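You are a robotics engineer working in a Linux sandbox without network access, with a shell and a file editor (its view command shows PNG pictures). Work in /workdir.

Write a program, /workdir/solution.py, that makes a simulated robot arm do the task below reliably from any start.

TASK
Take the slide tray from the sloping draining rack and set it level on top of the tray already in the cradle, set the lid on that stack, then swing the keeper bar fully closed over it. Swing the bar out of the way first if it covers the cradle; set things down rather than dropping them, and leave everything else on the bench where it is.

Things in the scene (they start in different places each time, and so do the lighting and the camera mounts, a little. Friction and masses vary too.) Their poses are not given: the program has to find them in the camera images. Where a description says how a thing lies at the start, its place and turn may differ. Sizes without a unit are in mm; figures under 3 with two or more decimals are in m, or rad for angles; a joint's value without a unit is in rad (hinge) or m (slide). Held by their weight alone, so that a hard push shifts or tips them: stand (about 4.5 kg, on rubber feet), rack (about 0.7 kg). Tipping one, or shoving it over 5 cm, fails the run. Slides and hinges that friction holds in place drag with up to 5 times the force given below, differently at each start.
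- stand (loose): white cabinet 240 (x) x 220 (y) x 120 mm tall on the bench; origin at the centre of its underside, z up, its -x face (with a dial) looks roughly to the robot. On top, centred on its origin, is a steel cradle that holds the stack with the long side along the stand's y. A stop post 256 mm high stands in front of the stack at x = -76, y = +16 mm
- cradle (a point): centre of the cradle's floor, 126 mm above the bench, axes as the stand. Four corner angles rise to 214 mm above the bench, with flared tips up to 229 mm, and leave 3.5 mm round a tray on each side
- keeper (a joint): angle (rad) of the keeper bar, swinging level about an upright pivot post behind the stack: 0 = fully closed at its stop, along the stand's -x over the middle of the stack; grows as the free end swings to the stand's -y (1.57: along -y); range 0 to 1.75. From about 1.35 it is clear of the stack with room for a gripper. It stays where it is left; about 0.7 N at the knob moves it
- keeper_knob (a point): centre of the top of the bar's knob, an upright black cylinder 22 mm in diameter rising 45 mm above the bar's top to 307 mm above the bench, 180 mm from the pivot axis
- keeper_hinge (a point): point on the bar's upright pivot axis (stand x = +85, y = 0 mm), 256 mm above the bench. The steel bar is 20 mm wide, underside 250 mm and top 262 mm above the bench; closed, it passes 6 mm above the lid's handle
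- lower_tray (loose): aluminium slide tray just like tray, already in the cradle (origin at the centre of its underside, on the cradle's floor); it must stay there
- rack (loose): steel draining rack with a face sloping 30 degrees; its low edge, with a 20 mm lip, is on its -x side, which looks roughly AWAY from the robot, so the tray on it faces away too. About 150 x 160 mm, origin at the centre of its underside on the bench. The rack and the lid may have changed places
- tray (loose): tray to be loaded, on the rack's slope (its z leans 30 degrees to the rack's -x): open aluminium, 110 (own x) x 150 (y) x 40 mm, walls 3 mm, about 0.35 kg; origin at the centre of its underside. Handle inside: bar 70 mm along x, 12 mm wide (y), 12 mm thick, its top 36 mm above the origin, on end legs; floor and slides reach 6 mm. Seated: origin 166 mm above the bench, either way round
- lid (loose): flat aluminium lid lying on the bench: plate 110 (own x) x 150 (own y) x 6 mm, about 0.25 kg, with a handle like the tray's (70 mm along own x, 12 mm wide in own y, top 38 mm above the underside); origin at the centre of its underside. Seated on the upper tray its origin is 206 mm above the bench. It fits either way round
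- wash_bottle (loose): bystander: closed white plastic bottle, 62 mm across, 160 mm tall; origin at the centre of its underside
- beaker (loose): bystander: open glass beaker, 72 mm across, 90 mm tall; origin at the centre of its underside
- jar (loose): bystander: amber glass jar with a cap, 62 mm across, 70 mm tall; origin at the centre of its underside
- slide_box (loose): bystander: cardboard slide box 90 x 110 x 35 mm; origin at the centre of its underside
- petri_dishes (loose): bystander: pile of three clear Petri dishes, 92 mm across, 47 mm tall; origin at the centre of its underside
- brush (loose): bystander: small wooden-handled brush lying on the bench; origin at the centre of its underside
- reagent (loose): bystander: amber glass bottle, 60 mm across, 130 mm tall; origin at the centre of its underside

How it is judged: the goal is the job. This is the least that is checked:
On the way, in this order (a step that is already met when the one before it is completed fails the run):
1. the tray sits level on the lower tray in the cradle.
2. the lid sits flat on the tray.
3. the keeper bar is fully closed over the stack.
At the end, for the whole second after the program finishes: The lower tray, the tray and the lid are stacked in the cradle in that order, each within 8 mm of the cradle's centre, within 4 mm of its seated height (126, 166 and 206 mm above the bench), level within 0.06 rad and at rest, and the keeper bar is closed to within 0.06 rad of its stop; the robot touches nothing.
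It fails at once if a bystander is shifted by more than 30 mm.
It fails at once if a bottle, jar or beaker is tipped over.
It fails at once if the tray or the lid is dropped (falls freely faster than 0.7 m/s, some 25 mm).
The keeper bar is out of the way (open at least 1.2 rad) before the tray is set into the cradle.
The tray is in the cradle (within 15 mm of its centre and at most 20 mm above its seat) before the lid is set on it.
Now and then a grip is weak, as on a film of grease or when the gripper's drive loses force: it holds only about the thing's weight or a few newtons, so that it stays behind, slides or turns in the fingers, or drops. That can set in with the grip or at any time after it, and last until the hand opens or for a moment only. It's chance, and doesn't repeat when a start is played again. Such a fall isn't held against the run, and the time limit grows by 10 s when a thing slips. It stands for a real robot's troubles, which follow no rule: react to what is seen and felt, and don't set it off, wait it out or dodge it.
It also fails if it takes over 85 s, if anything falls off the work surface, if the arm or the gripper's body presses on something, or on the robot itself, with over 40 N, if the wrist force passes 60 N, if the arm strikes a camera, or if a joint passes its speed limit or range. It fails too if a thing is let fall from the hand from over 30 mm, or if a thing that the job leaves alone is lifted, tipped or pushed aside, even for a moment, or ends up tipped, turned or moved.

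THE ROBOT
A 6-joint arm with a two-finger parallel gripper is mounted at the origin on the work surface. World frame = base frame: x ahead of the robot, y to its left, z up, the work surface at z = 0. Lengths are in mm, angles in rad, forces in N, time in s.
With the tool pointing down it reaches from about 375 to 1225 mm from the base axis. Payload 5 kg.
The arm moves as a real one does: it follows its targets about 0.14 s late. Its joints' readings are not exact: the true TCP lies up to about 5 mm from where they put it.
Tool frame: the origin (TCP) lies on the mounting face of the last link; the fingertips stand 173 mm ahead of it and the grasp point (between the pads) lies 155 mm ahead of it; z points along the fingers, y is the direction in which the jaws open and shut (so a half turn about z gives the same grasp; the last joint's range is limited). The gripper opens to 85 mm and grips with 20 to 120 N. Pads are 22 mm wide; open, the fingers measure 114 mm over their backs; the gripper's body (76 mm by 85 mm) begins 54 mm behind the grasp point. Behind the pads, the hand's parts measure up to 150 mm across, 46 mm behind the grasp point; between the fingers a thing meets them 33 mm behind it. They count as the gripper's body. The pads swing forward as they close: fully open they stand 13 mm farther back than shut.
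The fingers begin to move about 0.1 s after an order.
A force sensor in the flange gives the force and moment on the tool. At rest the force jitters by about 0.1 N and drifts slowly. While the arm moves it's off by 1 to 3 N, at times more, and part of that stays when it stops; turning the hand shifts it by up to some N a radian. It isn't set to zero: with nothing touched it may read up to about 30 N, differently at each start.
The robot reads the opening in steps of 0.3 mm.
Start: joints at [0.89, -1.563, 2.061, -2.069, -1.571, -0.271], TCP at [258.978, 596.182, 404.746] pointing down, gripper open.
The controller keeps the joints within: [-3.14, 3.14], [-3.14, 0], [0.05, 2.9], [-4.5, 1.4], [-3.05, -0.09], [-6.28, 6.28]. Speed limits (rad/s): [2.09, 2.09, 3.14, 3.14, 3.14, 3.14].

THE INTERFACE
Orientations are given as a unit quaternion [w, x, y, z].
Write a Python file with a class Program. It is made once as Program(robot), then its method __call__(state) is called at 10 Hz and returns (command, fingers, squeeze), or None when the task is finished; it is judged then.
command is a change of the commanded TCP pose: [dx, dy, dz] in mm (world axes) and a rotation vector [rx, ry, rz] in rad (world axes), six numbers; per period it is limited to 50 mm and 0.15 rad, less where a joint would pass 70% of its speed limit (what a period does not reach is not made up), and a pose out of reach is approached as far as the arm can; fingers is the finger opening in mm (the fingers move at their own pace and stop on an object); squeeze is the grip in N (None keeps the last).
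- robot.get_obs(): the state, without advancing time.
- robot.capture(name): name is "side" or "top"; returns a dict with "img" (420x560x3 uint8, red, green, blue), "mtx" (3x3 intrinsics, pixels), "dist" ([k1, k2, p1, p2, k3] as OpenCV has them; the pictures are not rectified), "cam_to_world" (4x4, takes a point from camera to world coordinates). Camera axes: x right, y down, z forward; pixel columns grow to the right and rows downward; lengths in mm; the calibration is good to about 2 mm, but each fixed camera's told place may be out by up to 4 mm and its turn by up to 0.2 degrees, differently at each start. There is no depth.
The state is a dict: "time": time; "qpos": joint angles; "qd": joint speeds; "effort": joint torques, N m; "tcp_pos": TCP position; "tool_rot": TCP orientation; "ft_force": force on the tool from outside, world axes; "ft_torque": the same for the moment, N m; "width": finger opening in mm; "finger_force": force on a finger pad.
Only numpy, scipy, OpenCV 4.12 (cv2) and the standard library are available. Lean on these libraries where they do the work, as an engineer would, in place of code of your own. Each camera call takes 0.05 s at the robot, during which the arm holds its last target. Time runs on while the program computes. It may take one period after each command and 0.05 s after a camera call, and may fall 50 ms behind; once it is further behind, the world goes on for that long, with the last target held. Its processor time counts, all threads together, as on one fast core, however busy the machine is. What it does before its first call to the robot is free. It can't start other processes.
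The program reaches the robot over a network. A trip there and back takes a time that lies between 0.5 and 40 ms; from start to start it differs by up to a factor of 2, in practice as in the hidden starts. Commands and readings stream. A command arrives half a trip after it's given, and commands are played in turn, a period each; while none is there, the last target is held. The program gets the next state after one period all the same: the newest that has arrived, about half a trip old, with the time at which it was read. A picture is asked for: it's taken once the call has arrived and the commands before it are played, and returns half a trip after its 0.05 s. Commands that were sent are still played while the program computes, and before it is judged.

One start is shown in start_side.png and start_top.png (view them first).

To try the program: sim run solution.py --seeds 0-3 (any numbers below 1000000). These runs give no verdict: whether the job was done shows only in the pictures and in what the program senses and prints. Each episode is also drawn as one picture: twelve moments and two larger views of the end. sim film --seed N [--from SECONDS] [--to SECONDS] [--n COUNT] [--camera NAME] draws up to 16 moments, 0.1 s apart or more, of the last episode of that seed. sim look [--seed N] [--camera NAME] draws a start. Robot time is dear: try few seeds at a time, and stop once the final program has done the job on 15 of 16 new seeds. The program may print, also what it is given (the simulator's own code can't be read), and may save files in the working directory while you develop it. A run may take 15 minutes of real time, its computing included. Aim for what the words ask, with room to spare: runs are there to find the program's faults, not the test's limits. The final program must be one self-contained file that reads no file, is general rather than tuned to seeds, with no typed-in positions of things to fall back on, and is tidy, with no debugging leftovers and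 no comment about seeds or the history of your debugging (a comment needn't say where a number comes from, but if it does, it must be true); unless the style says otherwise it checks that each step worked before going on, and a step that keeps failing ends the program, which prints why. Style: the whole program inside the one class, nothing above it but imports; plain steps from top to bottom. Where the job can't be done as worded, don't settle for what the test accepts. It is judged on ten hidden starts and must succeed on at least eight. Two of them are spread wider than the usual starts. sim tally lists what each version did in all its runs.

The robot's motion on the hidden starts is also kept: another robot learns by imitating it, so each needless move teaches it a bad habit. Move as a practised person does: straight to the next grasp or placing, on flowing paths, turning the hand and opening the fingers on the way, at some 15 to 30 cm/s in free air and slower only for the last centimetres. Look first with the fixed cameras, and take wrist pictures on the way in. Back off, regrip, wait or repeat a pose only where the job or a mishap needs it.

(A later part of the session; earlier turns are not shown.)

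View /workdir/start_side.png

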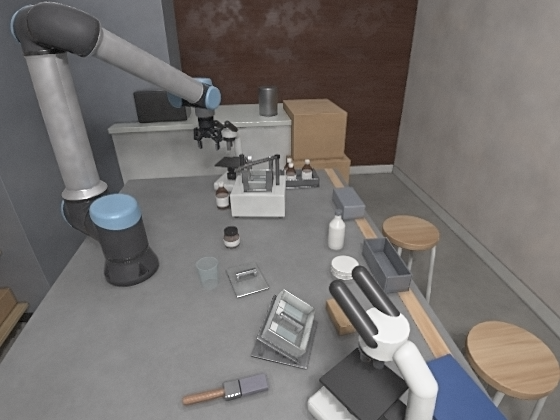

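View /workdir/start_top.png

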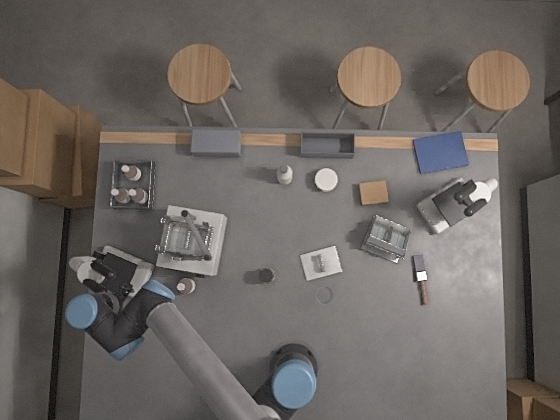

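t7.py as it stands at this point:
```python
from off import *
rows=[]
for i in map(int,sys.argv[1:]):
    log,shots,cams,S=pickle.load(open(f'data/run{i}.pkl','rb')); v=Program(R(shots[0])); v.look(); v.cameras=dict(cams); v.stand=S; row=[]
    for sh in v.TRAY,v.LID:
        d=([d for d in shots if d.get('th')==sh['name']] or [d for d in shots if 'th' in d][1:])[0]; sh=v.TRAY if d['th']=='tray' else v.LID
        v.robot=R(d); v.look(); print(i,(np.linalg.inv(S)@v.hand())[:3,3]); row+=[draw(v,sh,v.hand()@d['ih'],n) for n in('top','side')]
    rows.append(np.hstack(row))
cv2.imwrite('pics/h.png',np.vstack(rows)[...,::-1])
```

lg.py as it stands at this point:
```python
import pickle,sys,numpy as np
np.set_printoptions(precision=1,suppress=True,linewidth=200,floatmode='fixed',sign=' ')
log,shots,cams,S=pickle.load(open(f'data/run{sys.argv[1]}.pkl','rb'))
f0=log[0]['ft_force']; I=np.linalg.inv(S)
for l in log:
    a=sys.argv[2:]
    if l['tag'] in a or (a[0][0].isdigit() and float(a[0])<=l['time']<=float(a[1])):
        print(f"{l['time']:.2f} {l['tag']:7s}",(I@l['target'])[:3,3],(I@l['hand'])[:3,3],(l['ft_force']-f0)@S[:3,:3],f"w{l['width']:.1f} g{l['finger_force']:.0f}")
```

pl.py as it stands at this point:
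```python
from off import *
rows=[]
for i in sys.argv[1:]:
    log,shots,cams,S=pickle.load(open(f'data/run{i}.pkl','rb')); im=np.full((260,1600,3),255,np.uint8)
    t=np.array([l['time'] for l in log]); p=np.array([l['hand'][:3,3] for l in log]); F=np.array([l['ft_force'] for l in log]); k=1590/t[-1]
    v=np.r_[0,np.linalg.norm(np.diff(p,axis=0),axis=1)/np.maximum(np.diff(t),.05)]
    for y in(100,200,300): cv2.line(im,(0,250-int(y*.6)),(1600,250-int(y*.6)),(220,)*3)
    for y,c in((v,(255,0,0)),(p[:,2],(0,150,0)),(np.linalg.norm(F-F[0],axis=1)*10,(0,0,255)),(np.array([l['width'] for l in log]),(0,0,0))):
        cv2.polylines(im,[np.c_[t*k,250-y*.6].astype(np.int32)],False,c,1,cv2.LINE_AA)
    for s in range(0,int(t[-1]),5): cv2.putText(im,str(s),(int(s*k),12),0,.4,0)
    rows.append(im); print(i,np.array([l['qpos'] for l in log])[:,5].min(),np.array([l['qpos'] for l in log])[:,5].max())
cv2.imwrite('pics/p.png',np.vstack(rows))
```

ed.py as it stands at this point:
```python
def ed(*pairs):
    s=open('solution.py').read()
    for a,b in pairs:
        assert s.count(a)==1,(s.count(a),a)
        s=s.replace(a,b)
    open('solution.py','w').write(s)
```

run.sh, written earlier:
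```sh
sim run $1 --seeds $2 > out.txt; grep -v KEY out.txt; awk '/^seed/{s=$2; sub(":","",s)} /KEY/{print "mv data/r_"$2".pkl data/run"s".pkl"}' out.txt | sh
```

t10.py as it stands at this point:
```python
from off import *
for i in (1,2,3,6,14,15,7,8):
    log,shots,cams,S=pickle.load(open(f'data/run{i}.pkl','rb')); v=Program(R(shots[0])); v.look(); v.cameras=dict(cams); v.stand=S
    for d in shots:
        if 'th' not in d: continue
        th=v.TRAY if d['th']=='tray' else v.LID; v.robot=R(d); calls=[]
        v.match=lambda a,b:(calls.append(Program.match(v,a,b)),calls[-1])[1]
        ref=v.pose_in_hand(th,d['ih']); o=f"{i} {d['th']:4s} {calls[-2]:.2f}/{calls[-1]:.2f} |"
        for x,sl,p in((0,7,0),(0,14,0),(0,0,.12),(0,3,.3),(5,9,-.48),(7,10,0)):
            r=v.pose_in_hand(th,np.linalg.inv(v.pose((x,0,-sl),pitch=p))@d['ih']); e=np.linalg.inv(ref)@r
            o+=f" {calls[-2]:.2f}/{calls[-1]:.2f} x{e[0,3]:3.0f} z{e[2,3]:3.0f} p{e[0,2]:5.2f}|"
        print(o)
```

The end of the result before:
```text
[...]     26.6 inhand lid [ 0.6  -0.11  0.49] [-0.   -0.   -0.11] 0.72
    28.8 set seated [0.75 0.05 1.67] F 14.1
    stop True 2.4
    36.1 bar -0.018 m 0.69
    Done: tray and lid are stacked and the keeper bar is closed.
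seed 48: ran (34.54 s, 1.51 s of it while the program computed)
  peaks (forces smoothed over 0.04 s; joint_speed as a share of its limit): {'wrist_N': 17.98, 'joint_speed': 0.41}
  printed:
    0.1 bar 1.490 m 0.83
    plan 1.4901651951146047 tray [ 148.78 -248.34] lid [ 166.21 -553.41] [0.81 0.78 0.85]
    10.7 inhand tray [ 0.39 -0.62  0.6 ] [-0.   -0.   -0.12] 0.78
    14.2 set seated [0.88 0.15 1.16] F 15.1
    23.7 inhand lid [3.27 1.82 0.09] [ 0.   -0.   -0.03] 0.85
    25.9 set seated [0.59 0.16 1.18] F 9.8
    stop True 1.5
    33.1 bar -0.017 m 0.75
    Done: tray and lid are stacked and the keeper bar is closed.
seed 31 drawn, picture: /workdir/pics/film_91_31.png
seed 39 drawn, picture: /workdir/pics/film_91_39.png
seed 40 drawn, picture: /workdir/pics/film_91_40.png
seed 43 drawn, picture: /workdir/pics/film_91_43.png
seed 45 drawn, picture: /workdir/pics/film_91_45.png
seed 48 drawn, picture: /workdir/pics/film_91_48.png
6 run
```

```bash
cd /workdir; python3 t7.py 39; python3 lg.py 39 5 13.6 | awk 'NR%3==0'; sed -i 's/for i in (1,2,3,6,14,15,7,8)/for i in (39,)/' t10.py; python3 t10.py
```

View /workdir/pics/h.png

```text
39 [ -0.18  -0.1  295.82]
39 [ -0.15  -0.08 295.89]
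5.25 pick    [  45.5 -375.4   94.3] [  60.1 -372.7  125.0] [ 1.7 -1.0 -1.1] w46.2 g0
5.55 pick    [  37.5 -376.9   80.2] [  43.8 -375.7   91.3] [ 0.9 -0.3 -0.7] w46.2 g0
5.85 pick    [  37.1 -377.0   79.4] [  37.4 -376.9   80.1] [ 0.9 -0.6 -0.7] w46.2 g0
6.15 pick    [  37.1 -377.0   79.4] [  37.2 -377.0   79.5] [ 1.0 -0.1  2.1] w11.3 g42
6.45 carry   [  37.1 -377.0   90.4] [  37.0 -376.9   80.2] [ 0.9 -0.6 -3.6] w11.3 g41
6.75 carry   [  37.1 -377.0  131.5] [  36.9 -376.9   95.5] [ 0.4 -1.0 -3.8] w11.3 g41
7.05 carry   [  37.0 -376.2  199.6] [  37.1 -377.0  141.6] [ 1.1 -1.2 -4.7] w10.9 g39
7.35 carry   [  35.7 -362.5  270.6] [  37.2 -374.6  210.6] [ 1.4 -1.7 -3.7] w10.9 g39
7.65 carry   [  33.2 -336.9  337.5] [  35.6 -358.6  281.1] [ 0.3 -0.7 -4.4] w10.9 g39
7.95 carry   [  28.0 -284.9  366.7] [  32.9 -330.1  343.7] [ 1.3 -2.1 -3.0] w10.9 g39
8.25 carry   [  20.9 -212.3  366.2] [  27.3 -273.3  366.0] [ 0.3 -2.3 -3.5] w10.9 g39
8.55 carry   [  13.7 -139.2  365.1] [  20.1 -201.0  365.8] [ 1.9 -1.0 -3.1] w10.9 g39
8.85 carry   [  6.5 -66.1 364.0] [  12.9 -128.0  364.7] [ 0.6 -2.3 -2.8] w10.9 g39
9.15 carry   [  0.9  -9.6 352.5] [  5.8 -55.7 363.2] [-0.1 -1.6 -2.5] w10.9 g39
9.45 carry   [ -0.0   0.0 313.6] [  0.8  -7.3 346.6] [ 0.9  0.0 -2.1] w10.9 g39
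9.75 carry   [ -0.0   0.0 296.0] [ -0.1  -0.1 309.3] [ 0.6 -1.0 -2.7] w10.9 g39
10.20 set_down [ -0.7   0.8 292.6] [ -0.2  -0.1 295.7] [ 0.8 -1.0 -1.7] w10.9 g39
10.50 set_down [ -3.4   3.9 279.1] [ -1.2   1.3 290.2] [ 1.1 -1.5 -1.3] w10.9 g39
10.80 set_down [ -3.9   4.5 271.6] [ -3.7   4.0 277.8] [ 1.0 -0.9 -2.3] w10.9 g39
11.10 set_down [ -3.9   4.5 264.1] [ -4.0   4.5 270.1] [ 0.5 -1.2 -2.6] w10.9 g39
11.40 set_down [ -3.9   4.5 256.6] [ -4.0   4.5 262.6] [ 0.8 -1.8 -2.8] w10.9 g39
11.70 set_down [ -3.9   4.5 249.1] [ -4.0   4.5 255.1] [ 1.2 -0.9 -2.3] w10.9 g39
12.00 set_down [ -3.9   4.5 239.6] [ -4.0   4.5 247.6] [ 1.2 -1.2 -2.0] w10.9 g39
12.30 set_down [ -3.9   4.5 226.1] [ -4.0   4.5 237.2] [ 0.9 -1.0 -1.9] w10.9 g39
12.60 set_down [ -3.9   4.5 216.6] [ -4.0   4.5 223.8] [ 1.6 -0.4 -2.7] w10.9 g39
12.90 set_down [ -3.9   4.5 209.1] [ -4.0   4.5 215.1] [ 0.5 -1.0 -1.9] w10.9 g39
13.20 set_down [ -3.9   4.5 207.9] [ -3.6   4.6 208.4] [ 0.9 -2.0  5.0] w10.9 g43
13.50 pick    [ -3.9   4.5 219.3] [ -3.9   4.5 208.0] [ 1.0 -0.9 -0.4] w35.2 g0
39 tray 0.64/0.56 | 0.64/0.42 x  1 z  9 p-0.00| 0.57/0.38 x  2 z 19 p-0.00| 0.64/0.58 x -3 z  1 p 0.12| 0.64/0.54 x -8 z  5 p 0.30| 0.60/0.52 x 14 z 18 p-0.46| 0.62/0.36 x  6 z 13 p-0.00|
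39 lid  0.74/0.73 | 0.74/0.69 x  0 z  5 p 0.00| 0.75/0.40 x  1 z  0 p-0.02| 0.74/0.69 x -1 z  0 p 0.12| 0.75/0.54 x  1 z  1 p-0.02| 0.74/0.41 x  1 z  0 p-0.01| 0.74/0.54 x  1 z  0 p 0.03|
```

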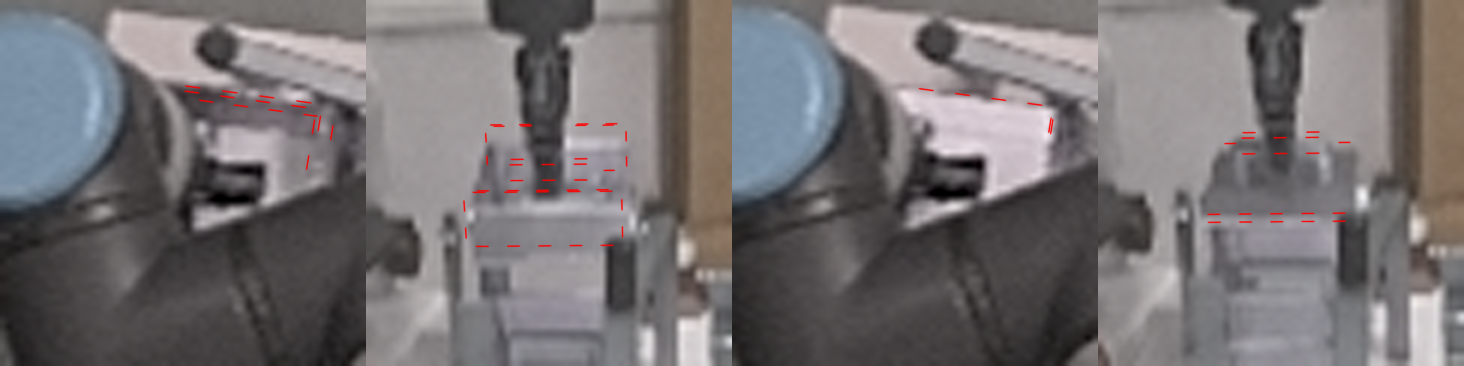

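```bash
cd /workdir; sed -n 1,315p solution.py; awk 'length>120' solution.py; python3 -m pyflakes solution.py 2>&1 | head
```

```bash
cd /workdir; sim run solution.py --seeds 1000-1007 | tee fin1.txt
```

```text
import itertools

import cv2
import numpy as np
from scipy.spatial.distance import cdist
from scipy.spatial.transform import Rotation


class Program:
    """Stacks the tray and the lid in the cradle and closes the keeper bar over them.

    Things are found by fitting box models to the edges in both cameras; they are seated by feel.
    Poses are 4x4 matrices in mm. The hand's pose has its origin at the grasp point, z pointing
    back to the wrist and y across the jaws. Each step is a generator of one command per period.
    """

    # Boxes are (x0, x1, y0, y1, z0, z1): "edges" are matched to the pictures, "solids" hide edges.
    # "max_lean" is how far the hand can lean between the stand's posts when the thing is at its "seat".
    TRAY = {"name": "tray", "seat": 166, "max_lean": 0.3,
            "edges": [(-55, 55, -75, 75, 0, 40), (-52, 52, -72, 72, 4, 40), (-35, 35, -6, 6, 24, 36)],
            "solids": [(-55, -52, -75, 75, 0, 40), (52, 55, -75, 75, 0, 40), (-55, 55, -75, -72, 0, 40),
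                       (-55, 55, 72, 75, 0, 40), (-55, 55, -75, 75, 0, 4), (-35, 35, -6, 6, 24, 36)]}
    RACK_FACE = [(-60, 66, -80, 80, -6, 0)]
    RACKED_TRAY = {"name": "tray", "edges": TRAY["edges"] + RACK_FACE, "solids": TRAY["solids"] + RACK_FACE}
    LID = {"name": "lid", "seat": 206, "max_lean": 0.45, "edges": [(-55, 55, -75, 75, 0, 6), (-35, 35, -6, 6, 26, 38)]}
    STAND = {"name": "stand", "edges": [(-120, 120, -110, 110, 5, 120)],
             "solids": [(-120, 120, -110, 110, 5, 120), (-64, 64, -84, 84, 120, 215)]}
    BAR = {"name": "keeper bar", "edges": [(-190, 0, -10, 10, 250, 262), (-189, -171, -9, 9, 262, 307)]}

    RACK_PITCH = -np.pi / 6
    RACK_HEIGHT = 50        # of the tray's origin as it rests against the rack's lip
    GRIP_HEIGHT = 34        # of the grasp point above the underside of the tray or the lid
    KNOB_HEIGHT = 292       # of the grasp point when the fingers are round the knob
    CLEAR_HEIGHT = 353      # of the grasp point, for the empty fingers to pass over the knob
    TRAVEL_HEIGHT = 368     # of the grasp point, for a carried thing to pass over the knob
    HOVER_HEIGHT = 262      # of a carried thing's underside for the last look, above the cradle's tips
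    SENSOR_HEIGHT = 238     # above the grasp point, roughly, of the point about which moments are read
    OPENING = 46
    SQUEEZE = 40
    TRIES = 4
    GOOD_MATCH = 0.55
    SURE_MATCH = 0.65
    OFFSETS = np.arange(-5, 5.01, 0.25)     # pixels across an edge at which it is looked for

    def __init__(self, robot):
        self.robot = robot
        self.fingers, self.squeeze = self.OPENING, self.SQUEEZE
        self.cameras, self.lenses, self.unwarp, self.images, self.directions = {}, {}, {}, {}, {}
        self.outlines = {}
        self.state = self.target = self.arm = self.stand = self.open_angle = self.racked = None
        self.steps = self.job()

    def __call__(self, state):
        self.state = state
        try:
            return next(self.steps, None)
        except RuntimeError as reason:
            print(f"Stopped: {reason}.")
            return None

    # ---------------------------------------------------------------- the job

    def job(self):
        self.target = self.hand()
        tray, lid = self.survey()
        angle = self.bar_angle()
        self.open_angle = self.plan_opening(angle, tray, lid)
        if self.open_angle != angle:
            yield from self.open_bar(angle)
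        yield from self.stack(self.TRAY, tray)
        yield from self.stack(self.LID, lid)
        yield from self.close_bar(self.open_angle)
        print("Done: tray and lid are stacked and the keeper bar is closed.")

    def survey(self):
        """Finds the stand, the tray and the lid, and trims the cameras' poses until they agree."""
        on_bench, camera_slack = (15, 15, 0, 0, 0, 0.2), (2.5, 2.5, 2.5, 0.0025, 0.0025, 0.0025)
        self.look()
        places = self.places()
        stand = self.best(self.STAND, self.search(self.STAND, places, 0, np.arange(-0.8, 0.91, 0.1)))
        stand, = self.fit([(self.STAND, self.at_height(stand, 0), on_bench)], camera_slack)

        places = places[np.linalg.norm(places - stand[:2, 3], axis=1) > 180]
        tray = self.best(self.RACKED_TRAY, self.search(self.RACKED_TRAY, places, self.RACK_HEIGHT,
                                                       np.pi + np.arange(-1.5, 1.1, 0.17), self.RACK_PITCH))
        places = places[np.linalg.norm(places - tray[:2, 3], axis=1) > 115]
        lid = self.best(self.LID, self.search(self.LID, places, 0, np.arange(0, np.pi, 0.175)))

        self.stand, self.racked, lid = self.fit([(self.STAND, stand, on_bench),
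                                                 (self.RACKED_TRAY, self.at_height(tray, self.RACK_HEIGHT), on_bench),
                                                 (self.LID, self.at_height(lid, 0), on_bench)], camera_slack)
        return self.racked, lid

    def plan_opening(self, angle, tray, lid):
        """The bar's angle that frees the cradle and keeps the knob away from the wrist at both grasps."""
        def cost(open_angle):
            swing = 0 if open_angle == angle else 3 + 10 * abs(open_angle - 1.55)
            return swing + self.plan_grip(self.TRAY, tray, open_angle)[1] + self.plan_grip(self.LID, lid, open_angle)[1]

        return min([1.45, 1.55, 1.68] + ([angle] if angle > 1.4 else []), key=cost)

    def plan_grip(self, thing, pose, open_angle):
        """The grip on a handle, leaning along it if the wrist would come near the bar, and its cost."""
        bar = self.apply(self.bar(open_angle), [(-x, 0, 256) for x in range(0, 181, 30)] + [(-180, 0, 300)])
        choices = []
        for lean in np.linspace(-0.9, 0.9, 9) * thing["max_lean"]:
            grip = pose @ self.pose((0, 0, self.GRIP_HEIGHT), pitch=lean)
            arm = self.arm_spheres(grip)
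            gap = (cdist(bar, arm[:, :3]) - arm[:, 3]).min() - 11
            choices.append((grip, max(25 - gap, 0) + 25 * abs(lean)))
        return min(choices, key=lambda choice: choice[1])

    def open_bar(self, angle):
        for _ in range(self.TRIES):
            yield from self.swing(angle, self.open_angle)
            yield from self.hold(1)
            yield from self.release()
            self.look()
            if abs(self.bar_angle(self.open_angle) - self.open_angle) < 0.08:
                return
            yield from self.step_aside(self.stand[:2, 3])
            angle = self.bar_angle()
            if abs(angle - self.open_angle) < 0.05:
                return
        raise RuntimeError(f"the keeper bar does not open; it stands at {angle:.2f} rad")

    def stack(self, thing, pose):
        """Brings the tray or the lid to its seat, finding it again if it slips from the fingers."""
        for _ in range(self.TRIES):
            seated = (yield from self.pick(thing, pose)) and (yield from self.carry(thing, pose))
            yield from self.release()
            if seated:
                return
            print(f"The {thing['name']} has slipped or sits high; looking for it.")
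            pose = yield from self.find_again(thing, pose)
            if self.is_seated(thing, pose):
                return
        raise RuntimeError(f"the {thing['name']} keeps slipping or sitting high")

    def close_bar(self, angle):
        for _ in range(self.TRIES):
            yield from self.swing(angle, 0.04)
            stopped = yield from self.press_to_stop(0.04)
            yield from self.release()
            yield from self.move([(self.at_height(self.target, self.CLEAR_HEIGHT), 200)])
            self.look()
            if stopped and self.bar_angle(0.0) < 0.09:
                return
            yield from self.step_aside(self.stand[:2, 3])
            angle = self.bar_angle()
            if angle < 0.025:
                return
        raise RuntimeError(f"the keeper bar does not close; it stands at {angle:.2f} rad")

    # ---------------------------------------------------------------- the keeper bar

    def swing(self, start, end):
        """Leads the knob round between the pads; a little play keeps side loads off the stand."""
        grip = self.least_turn(self.knob_grip(start))
        yield from self.move([(self.at_height(self.target, self.CLEAR_HEIGHT), 230),
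                              (self.at_height(grip, self.CLEAR_HEIGHT), 280), (grip, 130)])
        self.fingers = 24
        yield from self.hold(1)
        grip = np.linalg.inv(self.bar(start)) @ grip
        yield from self.move([(self.bar(angle) @ grip, 170) for angle in np.linspace(start, end, 16)[1:]])

    def press_to_stop(self, start):
        """Creeps on until the stop post is felt; says whether it was."""
        grip = np.linalg.inv(self.bar(start)) @ self.target
        rest = self.state["ft_force"]
        for angle in np.arange(start - 0.005, -0.08, -0.005):
            yield self.command(self.bar(angle) @ grip)
            if (rest - self.state["ft_force"]) @ self.stand[:3, 1] > 5.5:
                self.fingers = self.OPENING
                yield self.command(self.bar(angle + 0.01) @ grip)
                return True
        return False

    # ---------------------------------------------------------------- the tray and the lid

    def pick(self, thing, pose):
        """Grips the handle; says whether it is between the pads."""
        grip = self.least_turn(self.plan_grip(thing, pose, self.open_angle)[0])
        above, near = grip @ self.pose((0, 0, 65)), grip @ self.pose((0, 0, 15))
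        legs = []
        if np.linalg.norm((above - self.target)[:2, 3]) > 70:
            over = self.at_height(above, max(above[2, 3], 230))
            gate, over[:2, 3] = self.way_to_stand(above[:2, 3], self.target[:2, 3])
            legs = [(self.at_height(self.target, self.CLEAR_HEIGHT), 230), ((*gate, self.CLEAR_HEIGHT), 280),
                    (over, 280)]
        yield from self.move(legs + [(above, 240), (near, 150), (grip, 70)])

        for _ in range(self.TRIES):
            self.fingers, self.squeeze = 0, self.SQUEEZE
            yield from self.hold(5)
            if not self.holding() or self.state["finger_force"] > 0.7 * self.SQUEEZE:
                return self.holding()
            print("The grip feels weak; gripping again.")
            yield from self.release()
        raise RuntimeError("the gripper does not reach its force")

    def carry(self, thing, pose):
        """Takes the gripped thing to the cradle and seats it; says whether it was felt to seat."""
        in_hand = np.linalg.inv(self.target) @ pose
        goal = self.at_height(self.stand, self.HOVER_HEIGHT)
        if goal[:3, 1] @ pose[:3, 1] < 0:
            goal = goal @ self.pose(yaw=np.pi)
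        hover = goal @ np.linalg.inv(in_hand)

        legs = [(self.at_height(self.target, self.target[2, 3] + 30), 100)]
        if np.linalg.norm((pose - goal)[:2, 3]) > 50:
            gate, lifted = self.way_to_stand(self.target[:2, 3], hover[:2, 3])
            legs += [(self.at_height(self.target, max(150, self.target[2, 3] + 60)), 220),
                     ((*lifted, max(230, self.target[2, 3] + 80)), 250), ((*gate, self.TRAVEL_HEIGHT), 250),
                     (self.at_height(hover, self.TRAVEL_HEIGHT - 5), 250)]
        yield from self.move(legs + [(hover, 160)], loaded=True)

        for _ in range(self.TRIES):
            yield from self.hold(1)
            if not self.holding():
                return False
            outcome = yield from self.set_down(thing, goal, self.pose_in_hand(thing, in_hand))
            if outcome != "missed":
                return outcome == "seated"
            print(f"The {thing['name']} does not go in; lifting it for another look.")
            yield from self.move([(self.at_height(self.target, hover[2, 3]), 100)], loaded=True)
        raise RuntimeError(f"the {thing['name']} does not go into the cradle")

    def set_down(self, thing, goal, in_hand):
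        """Lowers the thing by feel, giving way to the corner angles.

        Returns "seated", "doubtful" (it rests a little high), "lost" (it left the fingers) or "missed".
        """
        lean = np.arctan2(in_hand[2, 0], in_hand[2, 2])
        tilt = np.clip(lean, -thing["max_lean"], thing["max_lean"]) - lean
        droop = 55 * abs(tilt)
        entry = self.at_height(goal, 238 + droop) @ self.pose(pitch=tilt) @ np.linalg.inv(in_hand)
        yield from self.move([(entry, 100)], loaded=True, stop=False)
        rest_force, rest_torque = self.state["ft_force"], self.state["ft_torque"]
        axes = self.stand[:3, :3]

        blocked = 0
        for _ in range(90):
            if not self.holding():
                return "lost"
            hand = self.hand()
            underside = (hand @ in_hand)[:3, 3]
            force = self.state["ft_force"] - rest_force
            lever = self.apply(hand, (0, 0, self.SENSOR_HEIGHT)) - underside
            torque = 1000 * (self.state["ft_torque"] - rest_torque) + np.cross(lever, force)
            force, torque = force @ axes, torque @ axes
            lowest = underside[2] - droop
            gap = lowest - thing["seat"]
            lag = hand[2, 3] - self.target[2, 3]
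            if gap + droop < -14 or np.linalg.norm((self.target - entry)[:2, 3]) > 15:
                return "missed"
            if blocked > 20:
                return "doubtful" if gap < 18 else "missed"

            press, rub = force[2], np.linalg.norm(force[:2])
            support = np.array([-torque[1], torque[0]]) / max(press, 1) / (55, 75)      # 1 at the thing's edge
            flat = np.abs(support).max() < 0.45 and rub < 0.35 * press
            give = np.clip(0.12 * (force[:2] - np.clip(force[:2], -2, 2)), -0.8, 0.8)
            if press < 3.5:
                if gap - lag < 5:
                    step = np.r_[give, -1.0]
                elif lowest > 210:
                    step = np.r_[give, -1.5 if blocked else -2.5]
                else:
                    step = np.r_[give, -2.5 if gap - lag < 18 else -4.5]
            elif gap < 5 or lowest < 185 or (flat and gap < 15):
                # Contact that comes early may be of one edge only, and takes more force to press level.
                if press > 4 + np.clip(gap + droop - 3, 0, 8) + 0.8 * rub:
                    self.fingers = self.OPENING
                    yield self.command(self.at_height(self.target, hand[2, 3] - 0.5))
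                    return "seated"
                step = np.r_[give, max(lag - 2.5, -0.8)]
            else:
                # On a corner angle: ease off, and shift with its push and away from the side that bears.
                step = np.r_[0.8 * np.clip(2.5 * force[:2] / press - support, -1, 1), lag - 0.2]
                blocked += 1
            yield self.command(self.pose(axes @ step) @ self.target)
        return "missed"

    def release(self):
        periods = 1 if self.fingers == self.OPENING else 2
        self.fingers = self.OPENING
        yield from self.hold(periods)

    def holding(self):
        return 8 < self.state["width"] < 16

    def is_seated(self, thing, pose):
        offset = pose[:3, 3] - self.at_height(self.stand, thing["seat"])[:3, 3]
        return np.abs(offset).max() < 6 and pose[2, 2] > np.cos(0.06) and abs(pose[:3, 0] @ self.stand[:3, 1]) < 0.1

    def find_again(self, thing, pose):
        """Looks for a lost thing: first where it was picked up, then all round where it was lost."""
        lost_at = self.hand()[:3, 3]
        yield from self.hold(2)
        if pose[2, 3] < 100 and np.linalg.norm(lost_at - pose[:3, 3]) < 110:
            self.look()
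            shape = self.RACKED_TRAY if pose is self.racked else thing
            seen, = self.fit([(shape, pose, (6, 6, 0.5, 0.01, 0.01, 0.1))])
            if self.match(shape, seen) > self.SURE_MATCH:
                if pose is self.racked:
                    self.racked = seen
                return seen

        yield from self.step_aside(lost_at[:2])
        seen = self.search_around(thing, lost_at[:2])
        if np.linalg.norm(lost_at[:2] - self.stand[:2, 3]) < 300:
            angle = self.bar_angle(self.open_angle)
            if abs(angle - self.open_angle) > 0.08:
                yield from self.open_bar(angle)
```

```text
seed 1000: ran (35.76 s, 1.63 s of it while the program computed)
  peaks (forces smoothed over 0.04 s; joint_speed as a share of its limit): {'wrist_N': 19.36, 'joint_speed': 0.41}
  printed:
    Done: tray and lid are stacked and the keeper bar is closed.
seed 1001: ran (38.08 s, 1.62 s of it while the program computed)
  peaks (forces smoothed over 0.04 s; joint_speed as a share of its limit): {'wrist_N': 15.65, 'joint_speed': 0.49}
  printed:
    Done: tray and lid are stacked and the keeper bar is closed.
seed 1002: ran (44.6 s, 1.48 s of it while the program computed)
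  peaks (forces smoothed over 0.04 s; joint_speed as a share of its limit): {'wrist_N': 17.49, 'joint_speed': 0.48}
  printed:
    The lid has slipped or sits high; looking for it.
    The lid has slipped or sits high; looking for it.
    Done: tray and lid are stacked and the keeper bar is closed.
seed 1003: ran (34.68 s, 1.47 s of it while the program computed)
  peaks (forces smoothed over 0.04 s; joint_speed as a share of its limit): {'wrist_N': 20.87, 'joint_speed': 0.48}
  printed:
    Done: tray and lid are stacked and the keeper bar is closed.
seed 1004: ran (37.73 s, 1.58 s of it while the program computed)
  peaks (forces smoothed over 0.04 s; joint_speed as a share of its limit): {'wrist_N': 19.73, 'joint_speed': 0.5}
  printed:
    Done: tray and lid are stacked and the keeper bar is closed.
seed 1005: ran (36.5 s, 1.36 s of it while the program computed)
  peaks (forces smoothed over 0.04 s; joint_speed as a share of its limit): {'wrist_N': 49.6, 'joint_speed': 0.48}
  printed:
    Done: tray and lid are stacked and the keeper bar is closed.
seed 1006: ran (37.23 s, 1.47 s of it while the program computed)
  peaks (forces smoothed over 0.04 s; joint_speed as a share of its limit): {'wrist_N': 18.42, 'joint_speed': 0.46}
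  printed:
    Done: tray and lid are stacked and the keeper bar is closed.
seed 1007: ran (34.84 s, 1.38 s of it while the program computed)
  peaks (forces smoothed over 0.04 s; joint_speed as a share of its limit): {'wrist_N': 22.72, 'joint_speed': 0.49}
  printed:
    Done: tray and lid are stacked and the keeper bar is closed.
seed 1000 drawn, picture: /workdir/pics/film_99_1000.png
seed 1001 drawn, picture: /workdir/pics/film_99_1001.png
seed 1002 drawn, picture: /workdir/pics/film_99_1002.png
seed 1003 drawn, picture: /workdir/pics/film_99_1003.png
seed 1004 drawn, picture: /workdir/pics/film_99_1004.png
seed 1005 drawn, picture: /workdir/pics/film_99_1005.png
seed 1006 drawn, picture: /workdir/pics/film_99_1006.png
seed 1007 drawn, picture: /workdir/pics/film_99_1007.png
8 run
```

```bash
cd /workdir; sim tally | tail -2; cp $(sim film --seed 1002 --from 20 --to 33 --n 16 --camera side | awk '{print $2}') pics/a.png; cat solution.py hook.py > dev.py; sh run.sh dev.py 1005; python3 pl.py 1005
```

View /workdir/pics/film_99_1005.png

View /workdir/pics/p.png

View /workdir/pics/a.png

```text
version 16, dev.py: 6 runs, on seeds 31,39-40,43,45,48; peak wrist force 21 N, highest fall 0 mm, largest shift of a thing to be left alone 0 mm
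version 17, solution.py as it stands: 8 runs, on seeds 1000-1007; peak wrist force 50 N, highest fall 0 mm, largest shift of a thing to be left alone 0 mm
seed 1005: ran (37.0 s, 1.56 s of it while the program computed)
  peaks (forces smoothed over 0.04 s; joint_speed as a share of its limit): {'wrist_N': 16.03, 'joint_speed': 0.48}
  printed:
    0.1 bar 0.758 m 0.76
    plan 1.55 tray [-144.84 -331.73] lid [  88.17 -481.68] [0.84 0.76 0.86]
    6.6 bar 1.529 m 0.75
    13.6 inhand tray [-1.05  0.22  0.13] [-0.   -0.   -0.01] 0.72
    17.2 set seated [ 0.52  0.12 -0.21] F 10.7
    26.2 inhand lid [-2.86  0.48  0.67] [-0.    0.   -0.08] 0.76
    28.4 set seated [0.68 0.18 1.76] F 13.8
    stop True 1.5
    35.6 bar -0.005 m 0.77
    Done: tray and lid are stacked and the keeper bar is closed.
seed 1005 drawn, picture: /workdir/pics/film_100_1005.png
1 run
1005 -3.2968319079324493 0.2199692691921322
```

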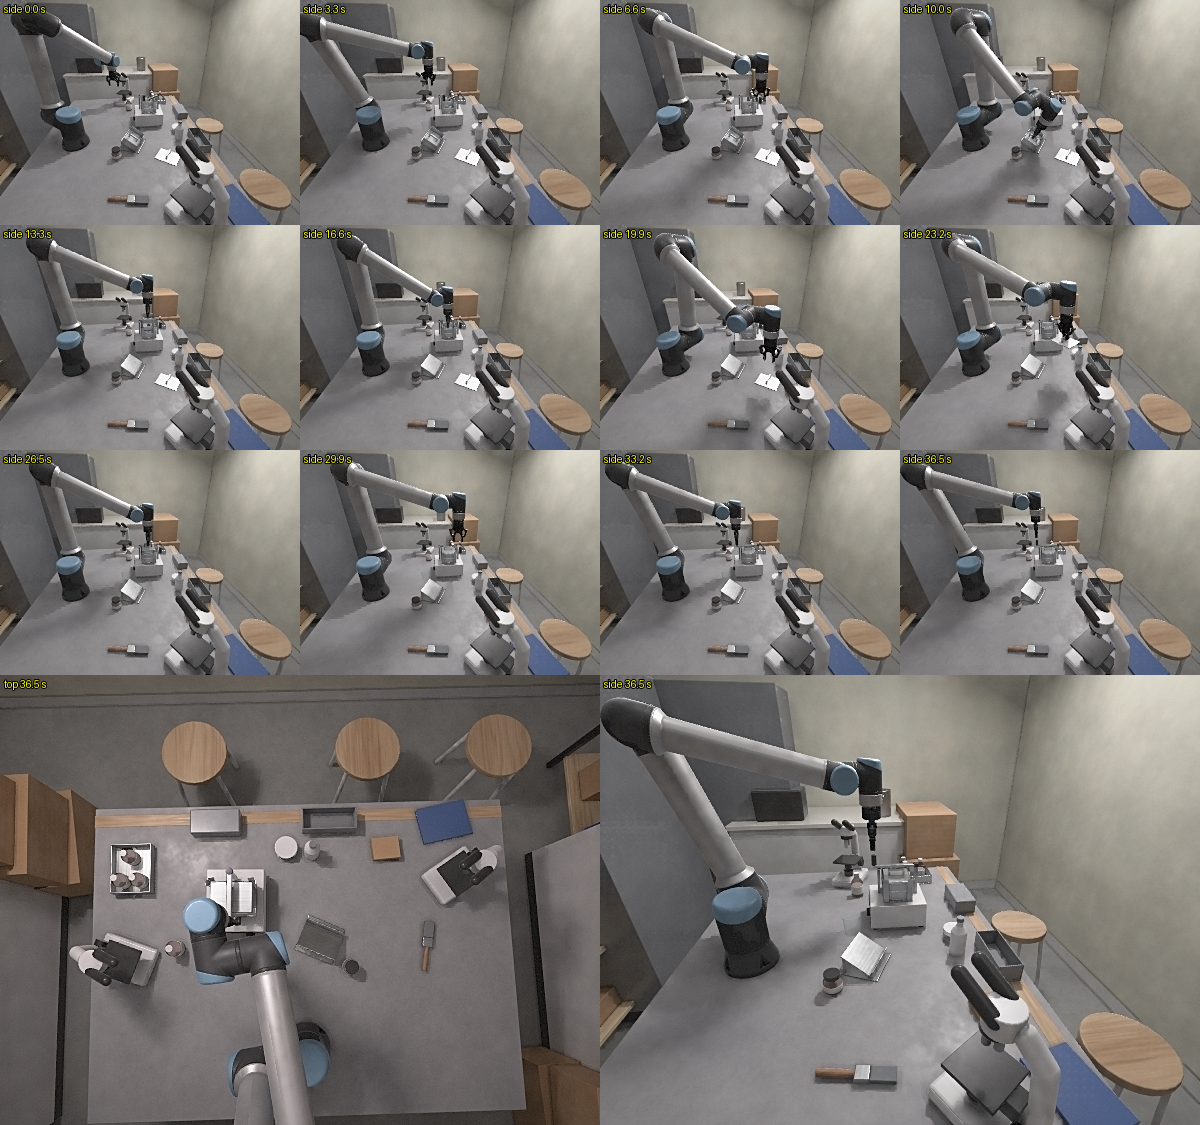

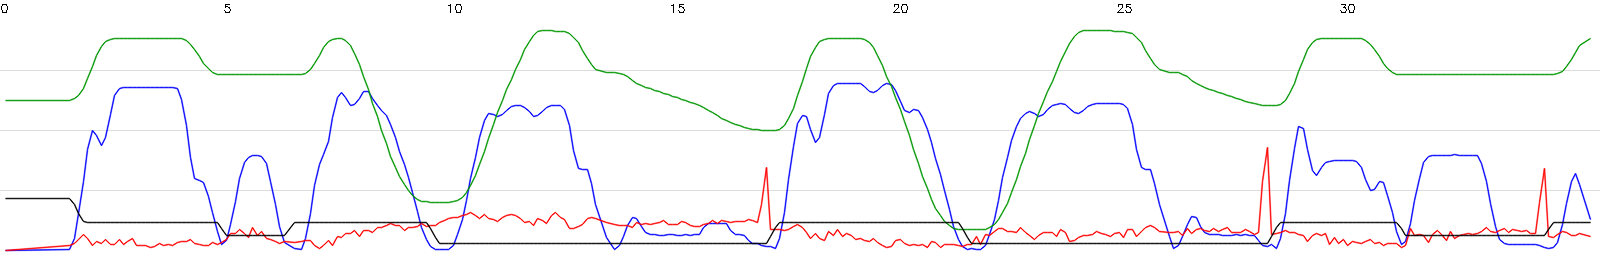

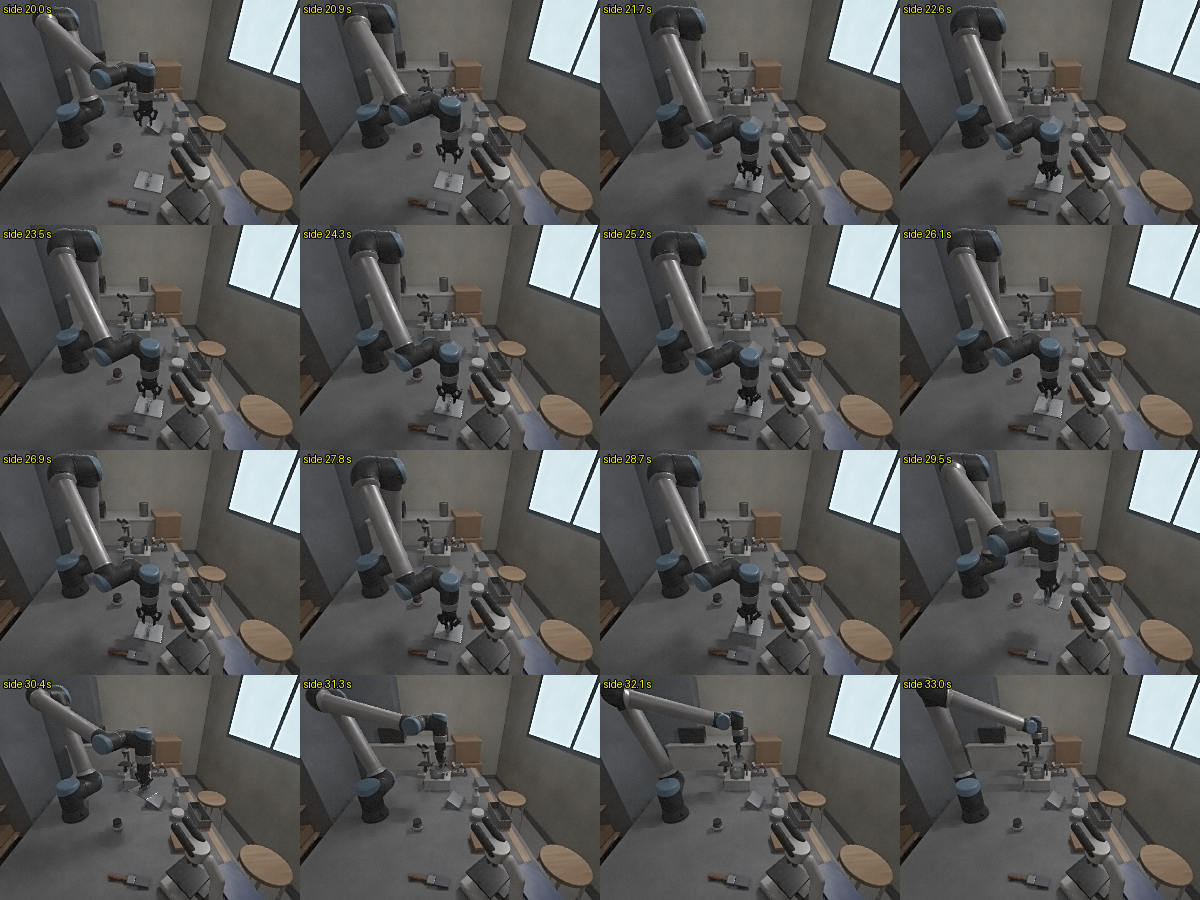

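```bash
cd /workdir; (cat solution.py hook.py inj2.py; echo "ERR=(0,0,12,0)") > dev.py; sh run.sh dev.py 1005 | grep -E "peaks|set |Done|Stop"
python3 - <<'E'
from ed import ed
s=open('solution.py').read()
def between(a,b): return s[s.index(a):s.index(b)]
ed((between('                if gap - lag < 5:','            elif gap < 5 or'),
'''                pace = np.interp(gap - lag, (3, 14, 26), (1.0, 1.6, 5.0))
                if lowest > 210:
                    pace = min(pace, 1.5 if blocked else 2.5)
                step = np.r_[give, -pace]
'''),
('''"doubtful" if gap < 18 else "missed"
''','''"doubtful" if gap < 18 else "missed"
            if gap < 18:
                # A thing that has slid in the fingers lands early; a light grip lets it yield.
                self.squeeze = self.SQUEEZE / 2
'''),
('max(lag - 2.5, -0.8)','max(lag - 1.8, -0.8)'),
('''    def release(self):
''','''    def release(self):
        """Opens the fingers, or lets them finish opening."""
'''))
E
(cat solution.py hook.py inj2.py; echo "ERR=(0,0,12,0)") > dev.py; sh run.sh dev.py 1005| grep -E "peaks|set |Done|Stop"
(cat solution.py hook.py inj2.py; echo "ERR=(6,-6,0,0)") > dev.py; sh run.sh dev.py 1005| grep -E "peaks|set |Done|Stop"
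```

```text
  peaks (forces smoothed over 0.04 s; joint_speed as a share of its limit): {'wrist_N': 49.67, 'joint_speed': 0.48}
    16.4 set seated [ 2.64  0.5  11.18] F 41.8
    27.3 set seated [ 2.3   0.45 13.14] F 36.5
    Done: tray and lid are stacked and the keeper bar is closed.
  peaks (forces smoothed over 0.04 s; joint_speed as a share of its limit): {'wrist_N': 28.04, 'joint_speed': 0.48}
    16.6 set seated [ 0.88  0.2  11.57] F 22.7
    27.5 set seated [ 1.34  0.29 13.52] F 23.6
    Done: tray and lid are stacked and the keeper bar is closed.
  peaks (forces smoothed over 0.04 s; joint_speed as a share of its limit): {'wrist_N': 28.7, 'joint_speed': 0.48}
    18.6 set seated [-2.08  3.07 -0.01] F 35.1
    31.0 set seated [ 4.66 -2.82  1.66] F 11.9
    Done: tray and lid are stacked and the keeper bar is closed.
```

```bash
cd /workdir; sim run solution.py --seeds 2000-2007 | grep -v -e drawn -e printed; sim run solution.py --seeds 2008-2015 | grep -v -e drawn -e printed; sim tally | tail -1
python3 - <<'E'
import cv2,glob,numpy as np
r=[]
for s in range(2000,2016):
    im=cv2.imread(glob.glob(f'pics/film_*_{s}.png')[0])
    t=cv2.resize(np.hstack([im[850:970,160:285],im[830:950,825:945]]),None,fx=2,fy=2,interpolation=cv2.INTER_CUBIC); cv2.putText(t,str(s),(2,14),0,.5,(0,255,255)); r.append(t)
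cv2.imwrite('pics/h.png',np.vstack([np.hstack(r[k:k+4]) for k in range(0,16,4)]))
E
```

View /workdir/pics/h.png

```text
seed 2000: ran (38.95 s, 1.34 s of it while the program computed)
  peaks (forces smoothed over 0.04 s; joint_speed as a share of its limit): {'wrist_N': 15.62, 'joint_speed': 0.39}
    Done: tray and lid are stacked and the keeper bar is closed.
seed 2001: ran (37.51 s, 1.34 s of it while the program computed)
  peaks (forces smoothed over 0.04 s; joint_speed as a share of its limit): {'wrist_N': 14.82, 'joint_speed': 0.47}
    Done: tray and lid are stacked and the keeper bar is closed.
seed 2002: ran (38.48 s, 1.44 s of it while the program computed)
  peaks (forces smoothed over 0.04 s; joint_speed as a share of its limit): {'wrist_N': 15.16, 'joint_speed': 0.48}
    Done: tray and lid are stacked and the keeper bar is closed.
seed 2003: ran (37.04 s, 1.45 s of it while the program computed)
  peaks (forces smoothed over 0.04 s; joint_speed as a share of its limit): {'wrist_N': 18.16, 'joint_speed': 0.4}
    Done: tray and lid are stacked and the keeper bar is closed.
seed 2004: ran (38.33 s, 1.49 s of it while the program computed)
  peaks (forces smoothed over 0.04 s; joint_speed as a share of its limit): {'wrist_N': 16.13, 'joint_speed': 0.47}
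    Done: tray and lid are stacked and the keeper bar is closed.
seed 2005: ran (37.88 s, 1.43 s of it while the program computed)
  peaks (forces smoothed over 0.04 s; joint_speed as a share of its limit): {'wrist_N': 17.94, 'joint_speed': 0.46}
    Done: tray and lid are stacked and the keeper bar is closed.
seed 2006: ran (38.51 s, 1.37 s of it while the program computed)
  peaks (forces smoothed over 0.04 s; joint_speed as a share of its limit): {'wrist_N': 14.01, 'joint_speed': 0.48}
    Done: tray and lid are stacked and the keeper bar is closed.
seed 2007: ran (40.8 s, 1.42 s of it while the program computed)
  peaks (forces smoothed over 0.04 s; joint_speed as a share of its limit): {'wrist_N': 15.29, 'joint_speed': 0.47}
    The lid has slipped or sits high; looking for it.
    Done: tray and lid are stacked and the keeper bar is closed.
8 run
seed 2008: ran (39.73 s, 1.39 s of it while the program computed)
  peaks (forces smoothed over 0.04 s; joint_speed as a share of its limit): {'wrist_N': 17.19, 'joint_speed': 0.54}
    Done: tray and lid are stacked and the keeper bar is closed.
seed 2009: ran (39.43 s, 1.48 s of it while the program computed)
  peaks (forces smoothed over 0.04 s; joint_speed as a share of its limit): {'wrist_N': 19.61, 'joint_speed': 0.41}
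    Done: tray and lid are stacked and the keeper bar is closed.
seed 2010: ran (36.26 s, 1.51 s of it while the program computed)
  peaks (forces smoothed over 0.04 s; joint_speed as a share of its limit): {'wrist_N': 17.14, 'joint_speed': 0.4}
    Done: tray and lid are stacked and the keeper bar is closed.
seed 2011: ran (41.28 s, 1.66 s of it while the program computed)
  peaks (forces smoothed over 0.04 s; joint_speed as a share of its limit): {'wrist_N': 17.54, 'joint_speed': 0.45}
    The lid has slipped or sits high; looking for it.
    Done: tray and lid are stacked and the keeper bar is closed.
seed 2012: ran (38.91 s, 1.32 s of it while the program computed)
  peaks (forces smoothed over 0.04 s; joint_speed as a share of its limit): {'wrist_N': 19.0, 'joint_speed': 0.43}
    Done: tray and lid are stacked and the keeper bar is closed.
seed 2013: ran (38.72 s, 1.48 s of it while the program computed)
  peaks (forces smoothed over 0.04 s; joint_speed as a share of its limit): {'wrist_N': 14.26, 'joint_speed': 0.46}
    Done: tray and lid are stacked and the keeper bar is closed.
seed 2014: ran (39.64 s, 1.3 s of it while the program computed)
  peaks (forces smoothed over 0.04 s; joint_speed as a share of its limit): {'wrist_N': 17.45, 'joint_speed': 0.5}
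    Done: tray and lid are stacked and the keeper bar is closed.
seed 2015: ran (38.01 s, 1.51 s of it while the program computed)
  peaks (forces smoothed over 0.04 s; joint_speed as a share of its limit): {'wrist_N': 16.4, 'joint_speed': 0.47}
    Done: tray and lid are stacked and the keeper bar is closed.
8 run
version 21, solution.py as it stands: 16 runs, on seeds 2000-2015; peak wrist force 20 N, highest fall 0 mm, largest shift of a thing to be left alone 0 mm
```

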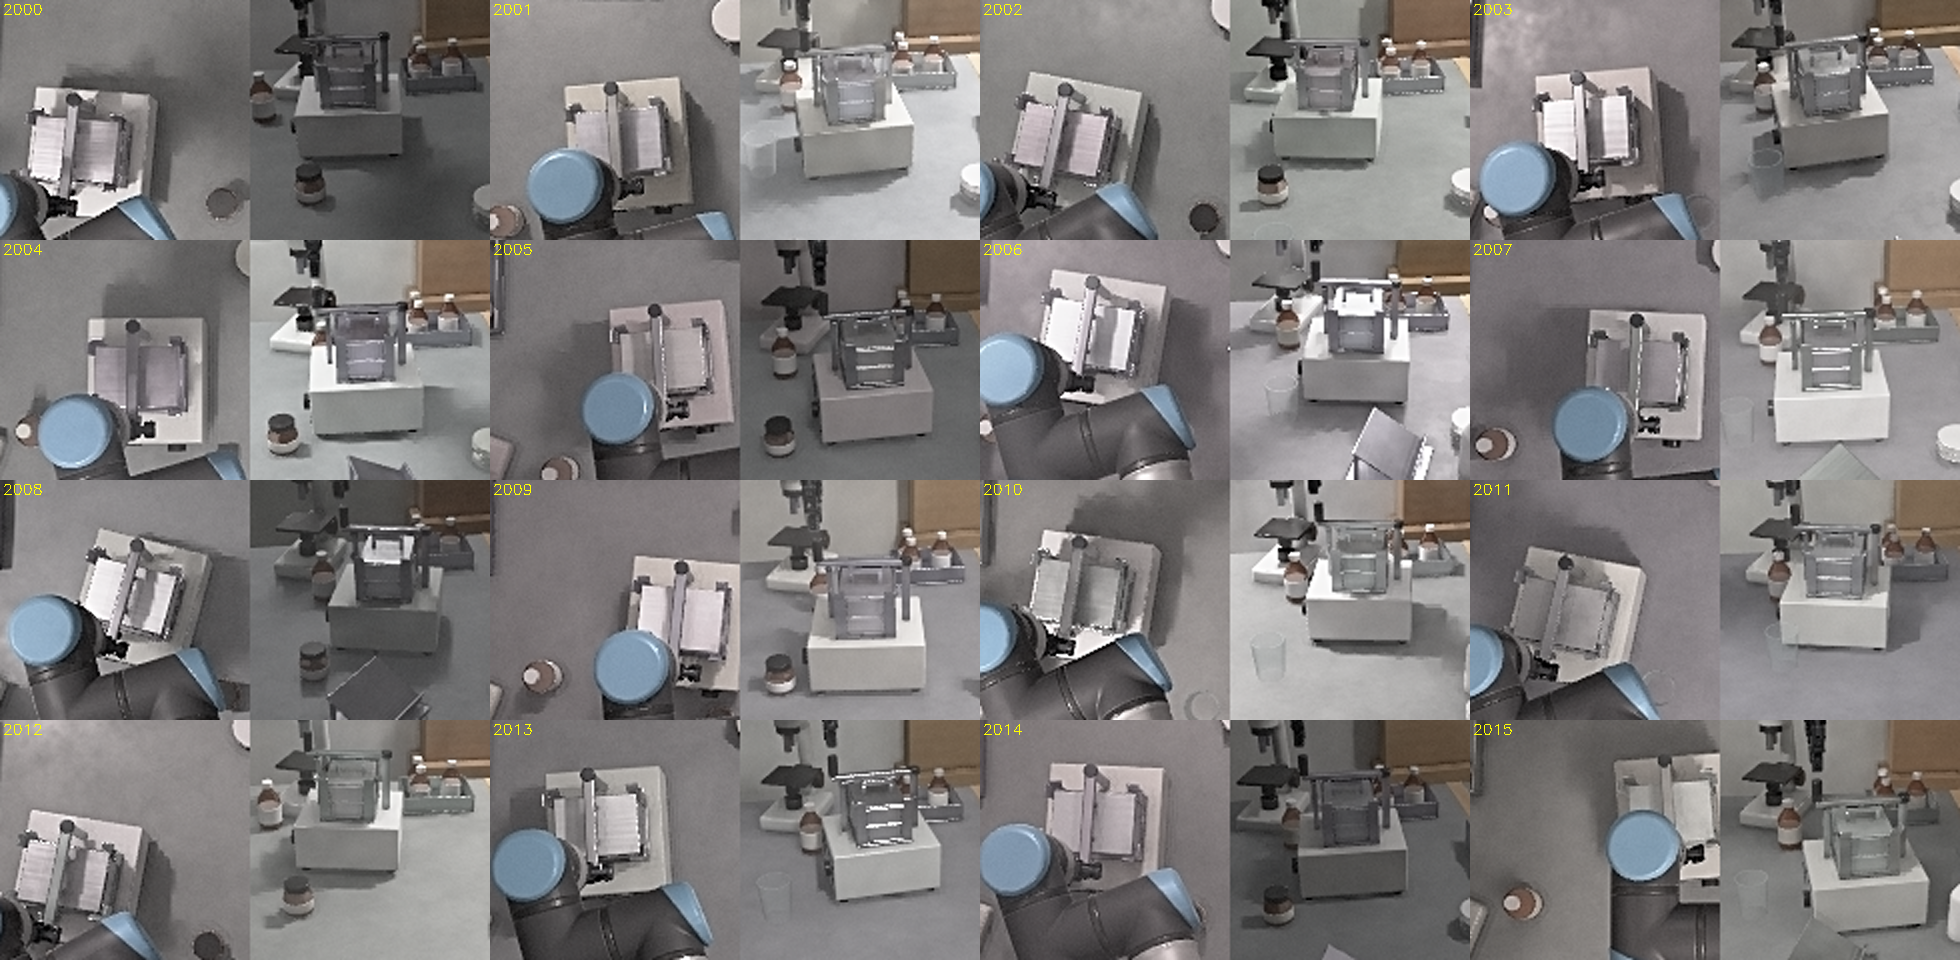

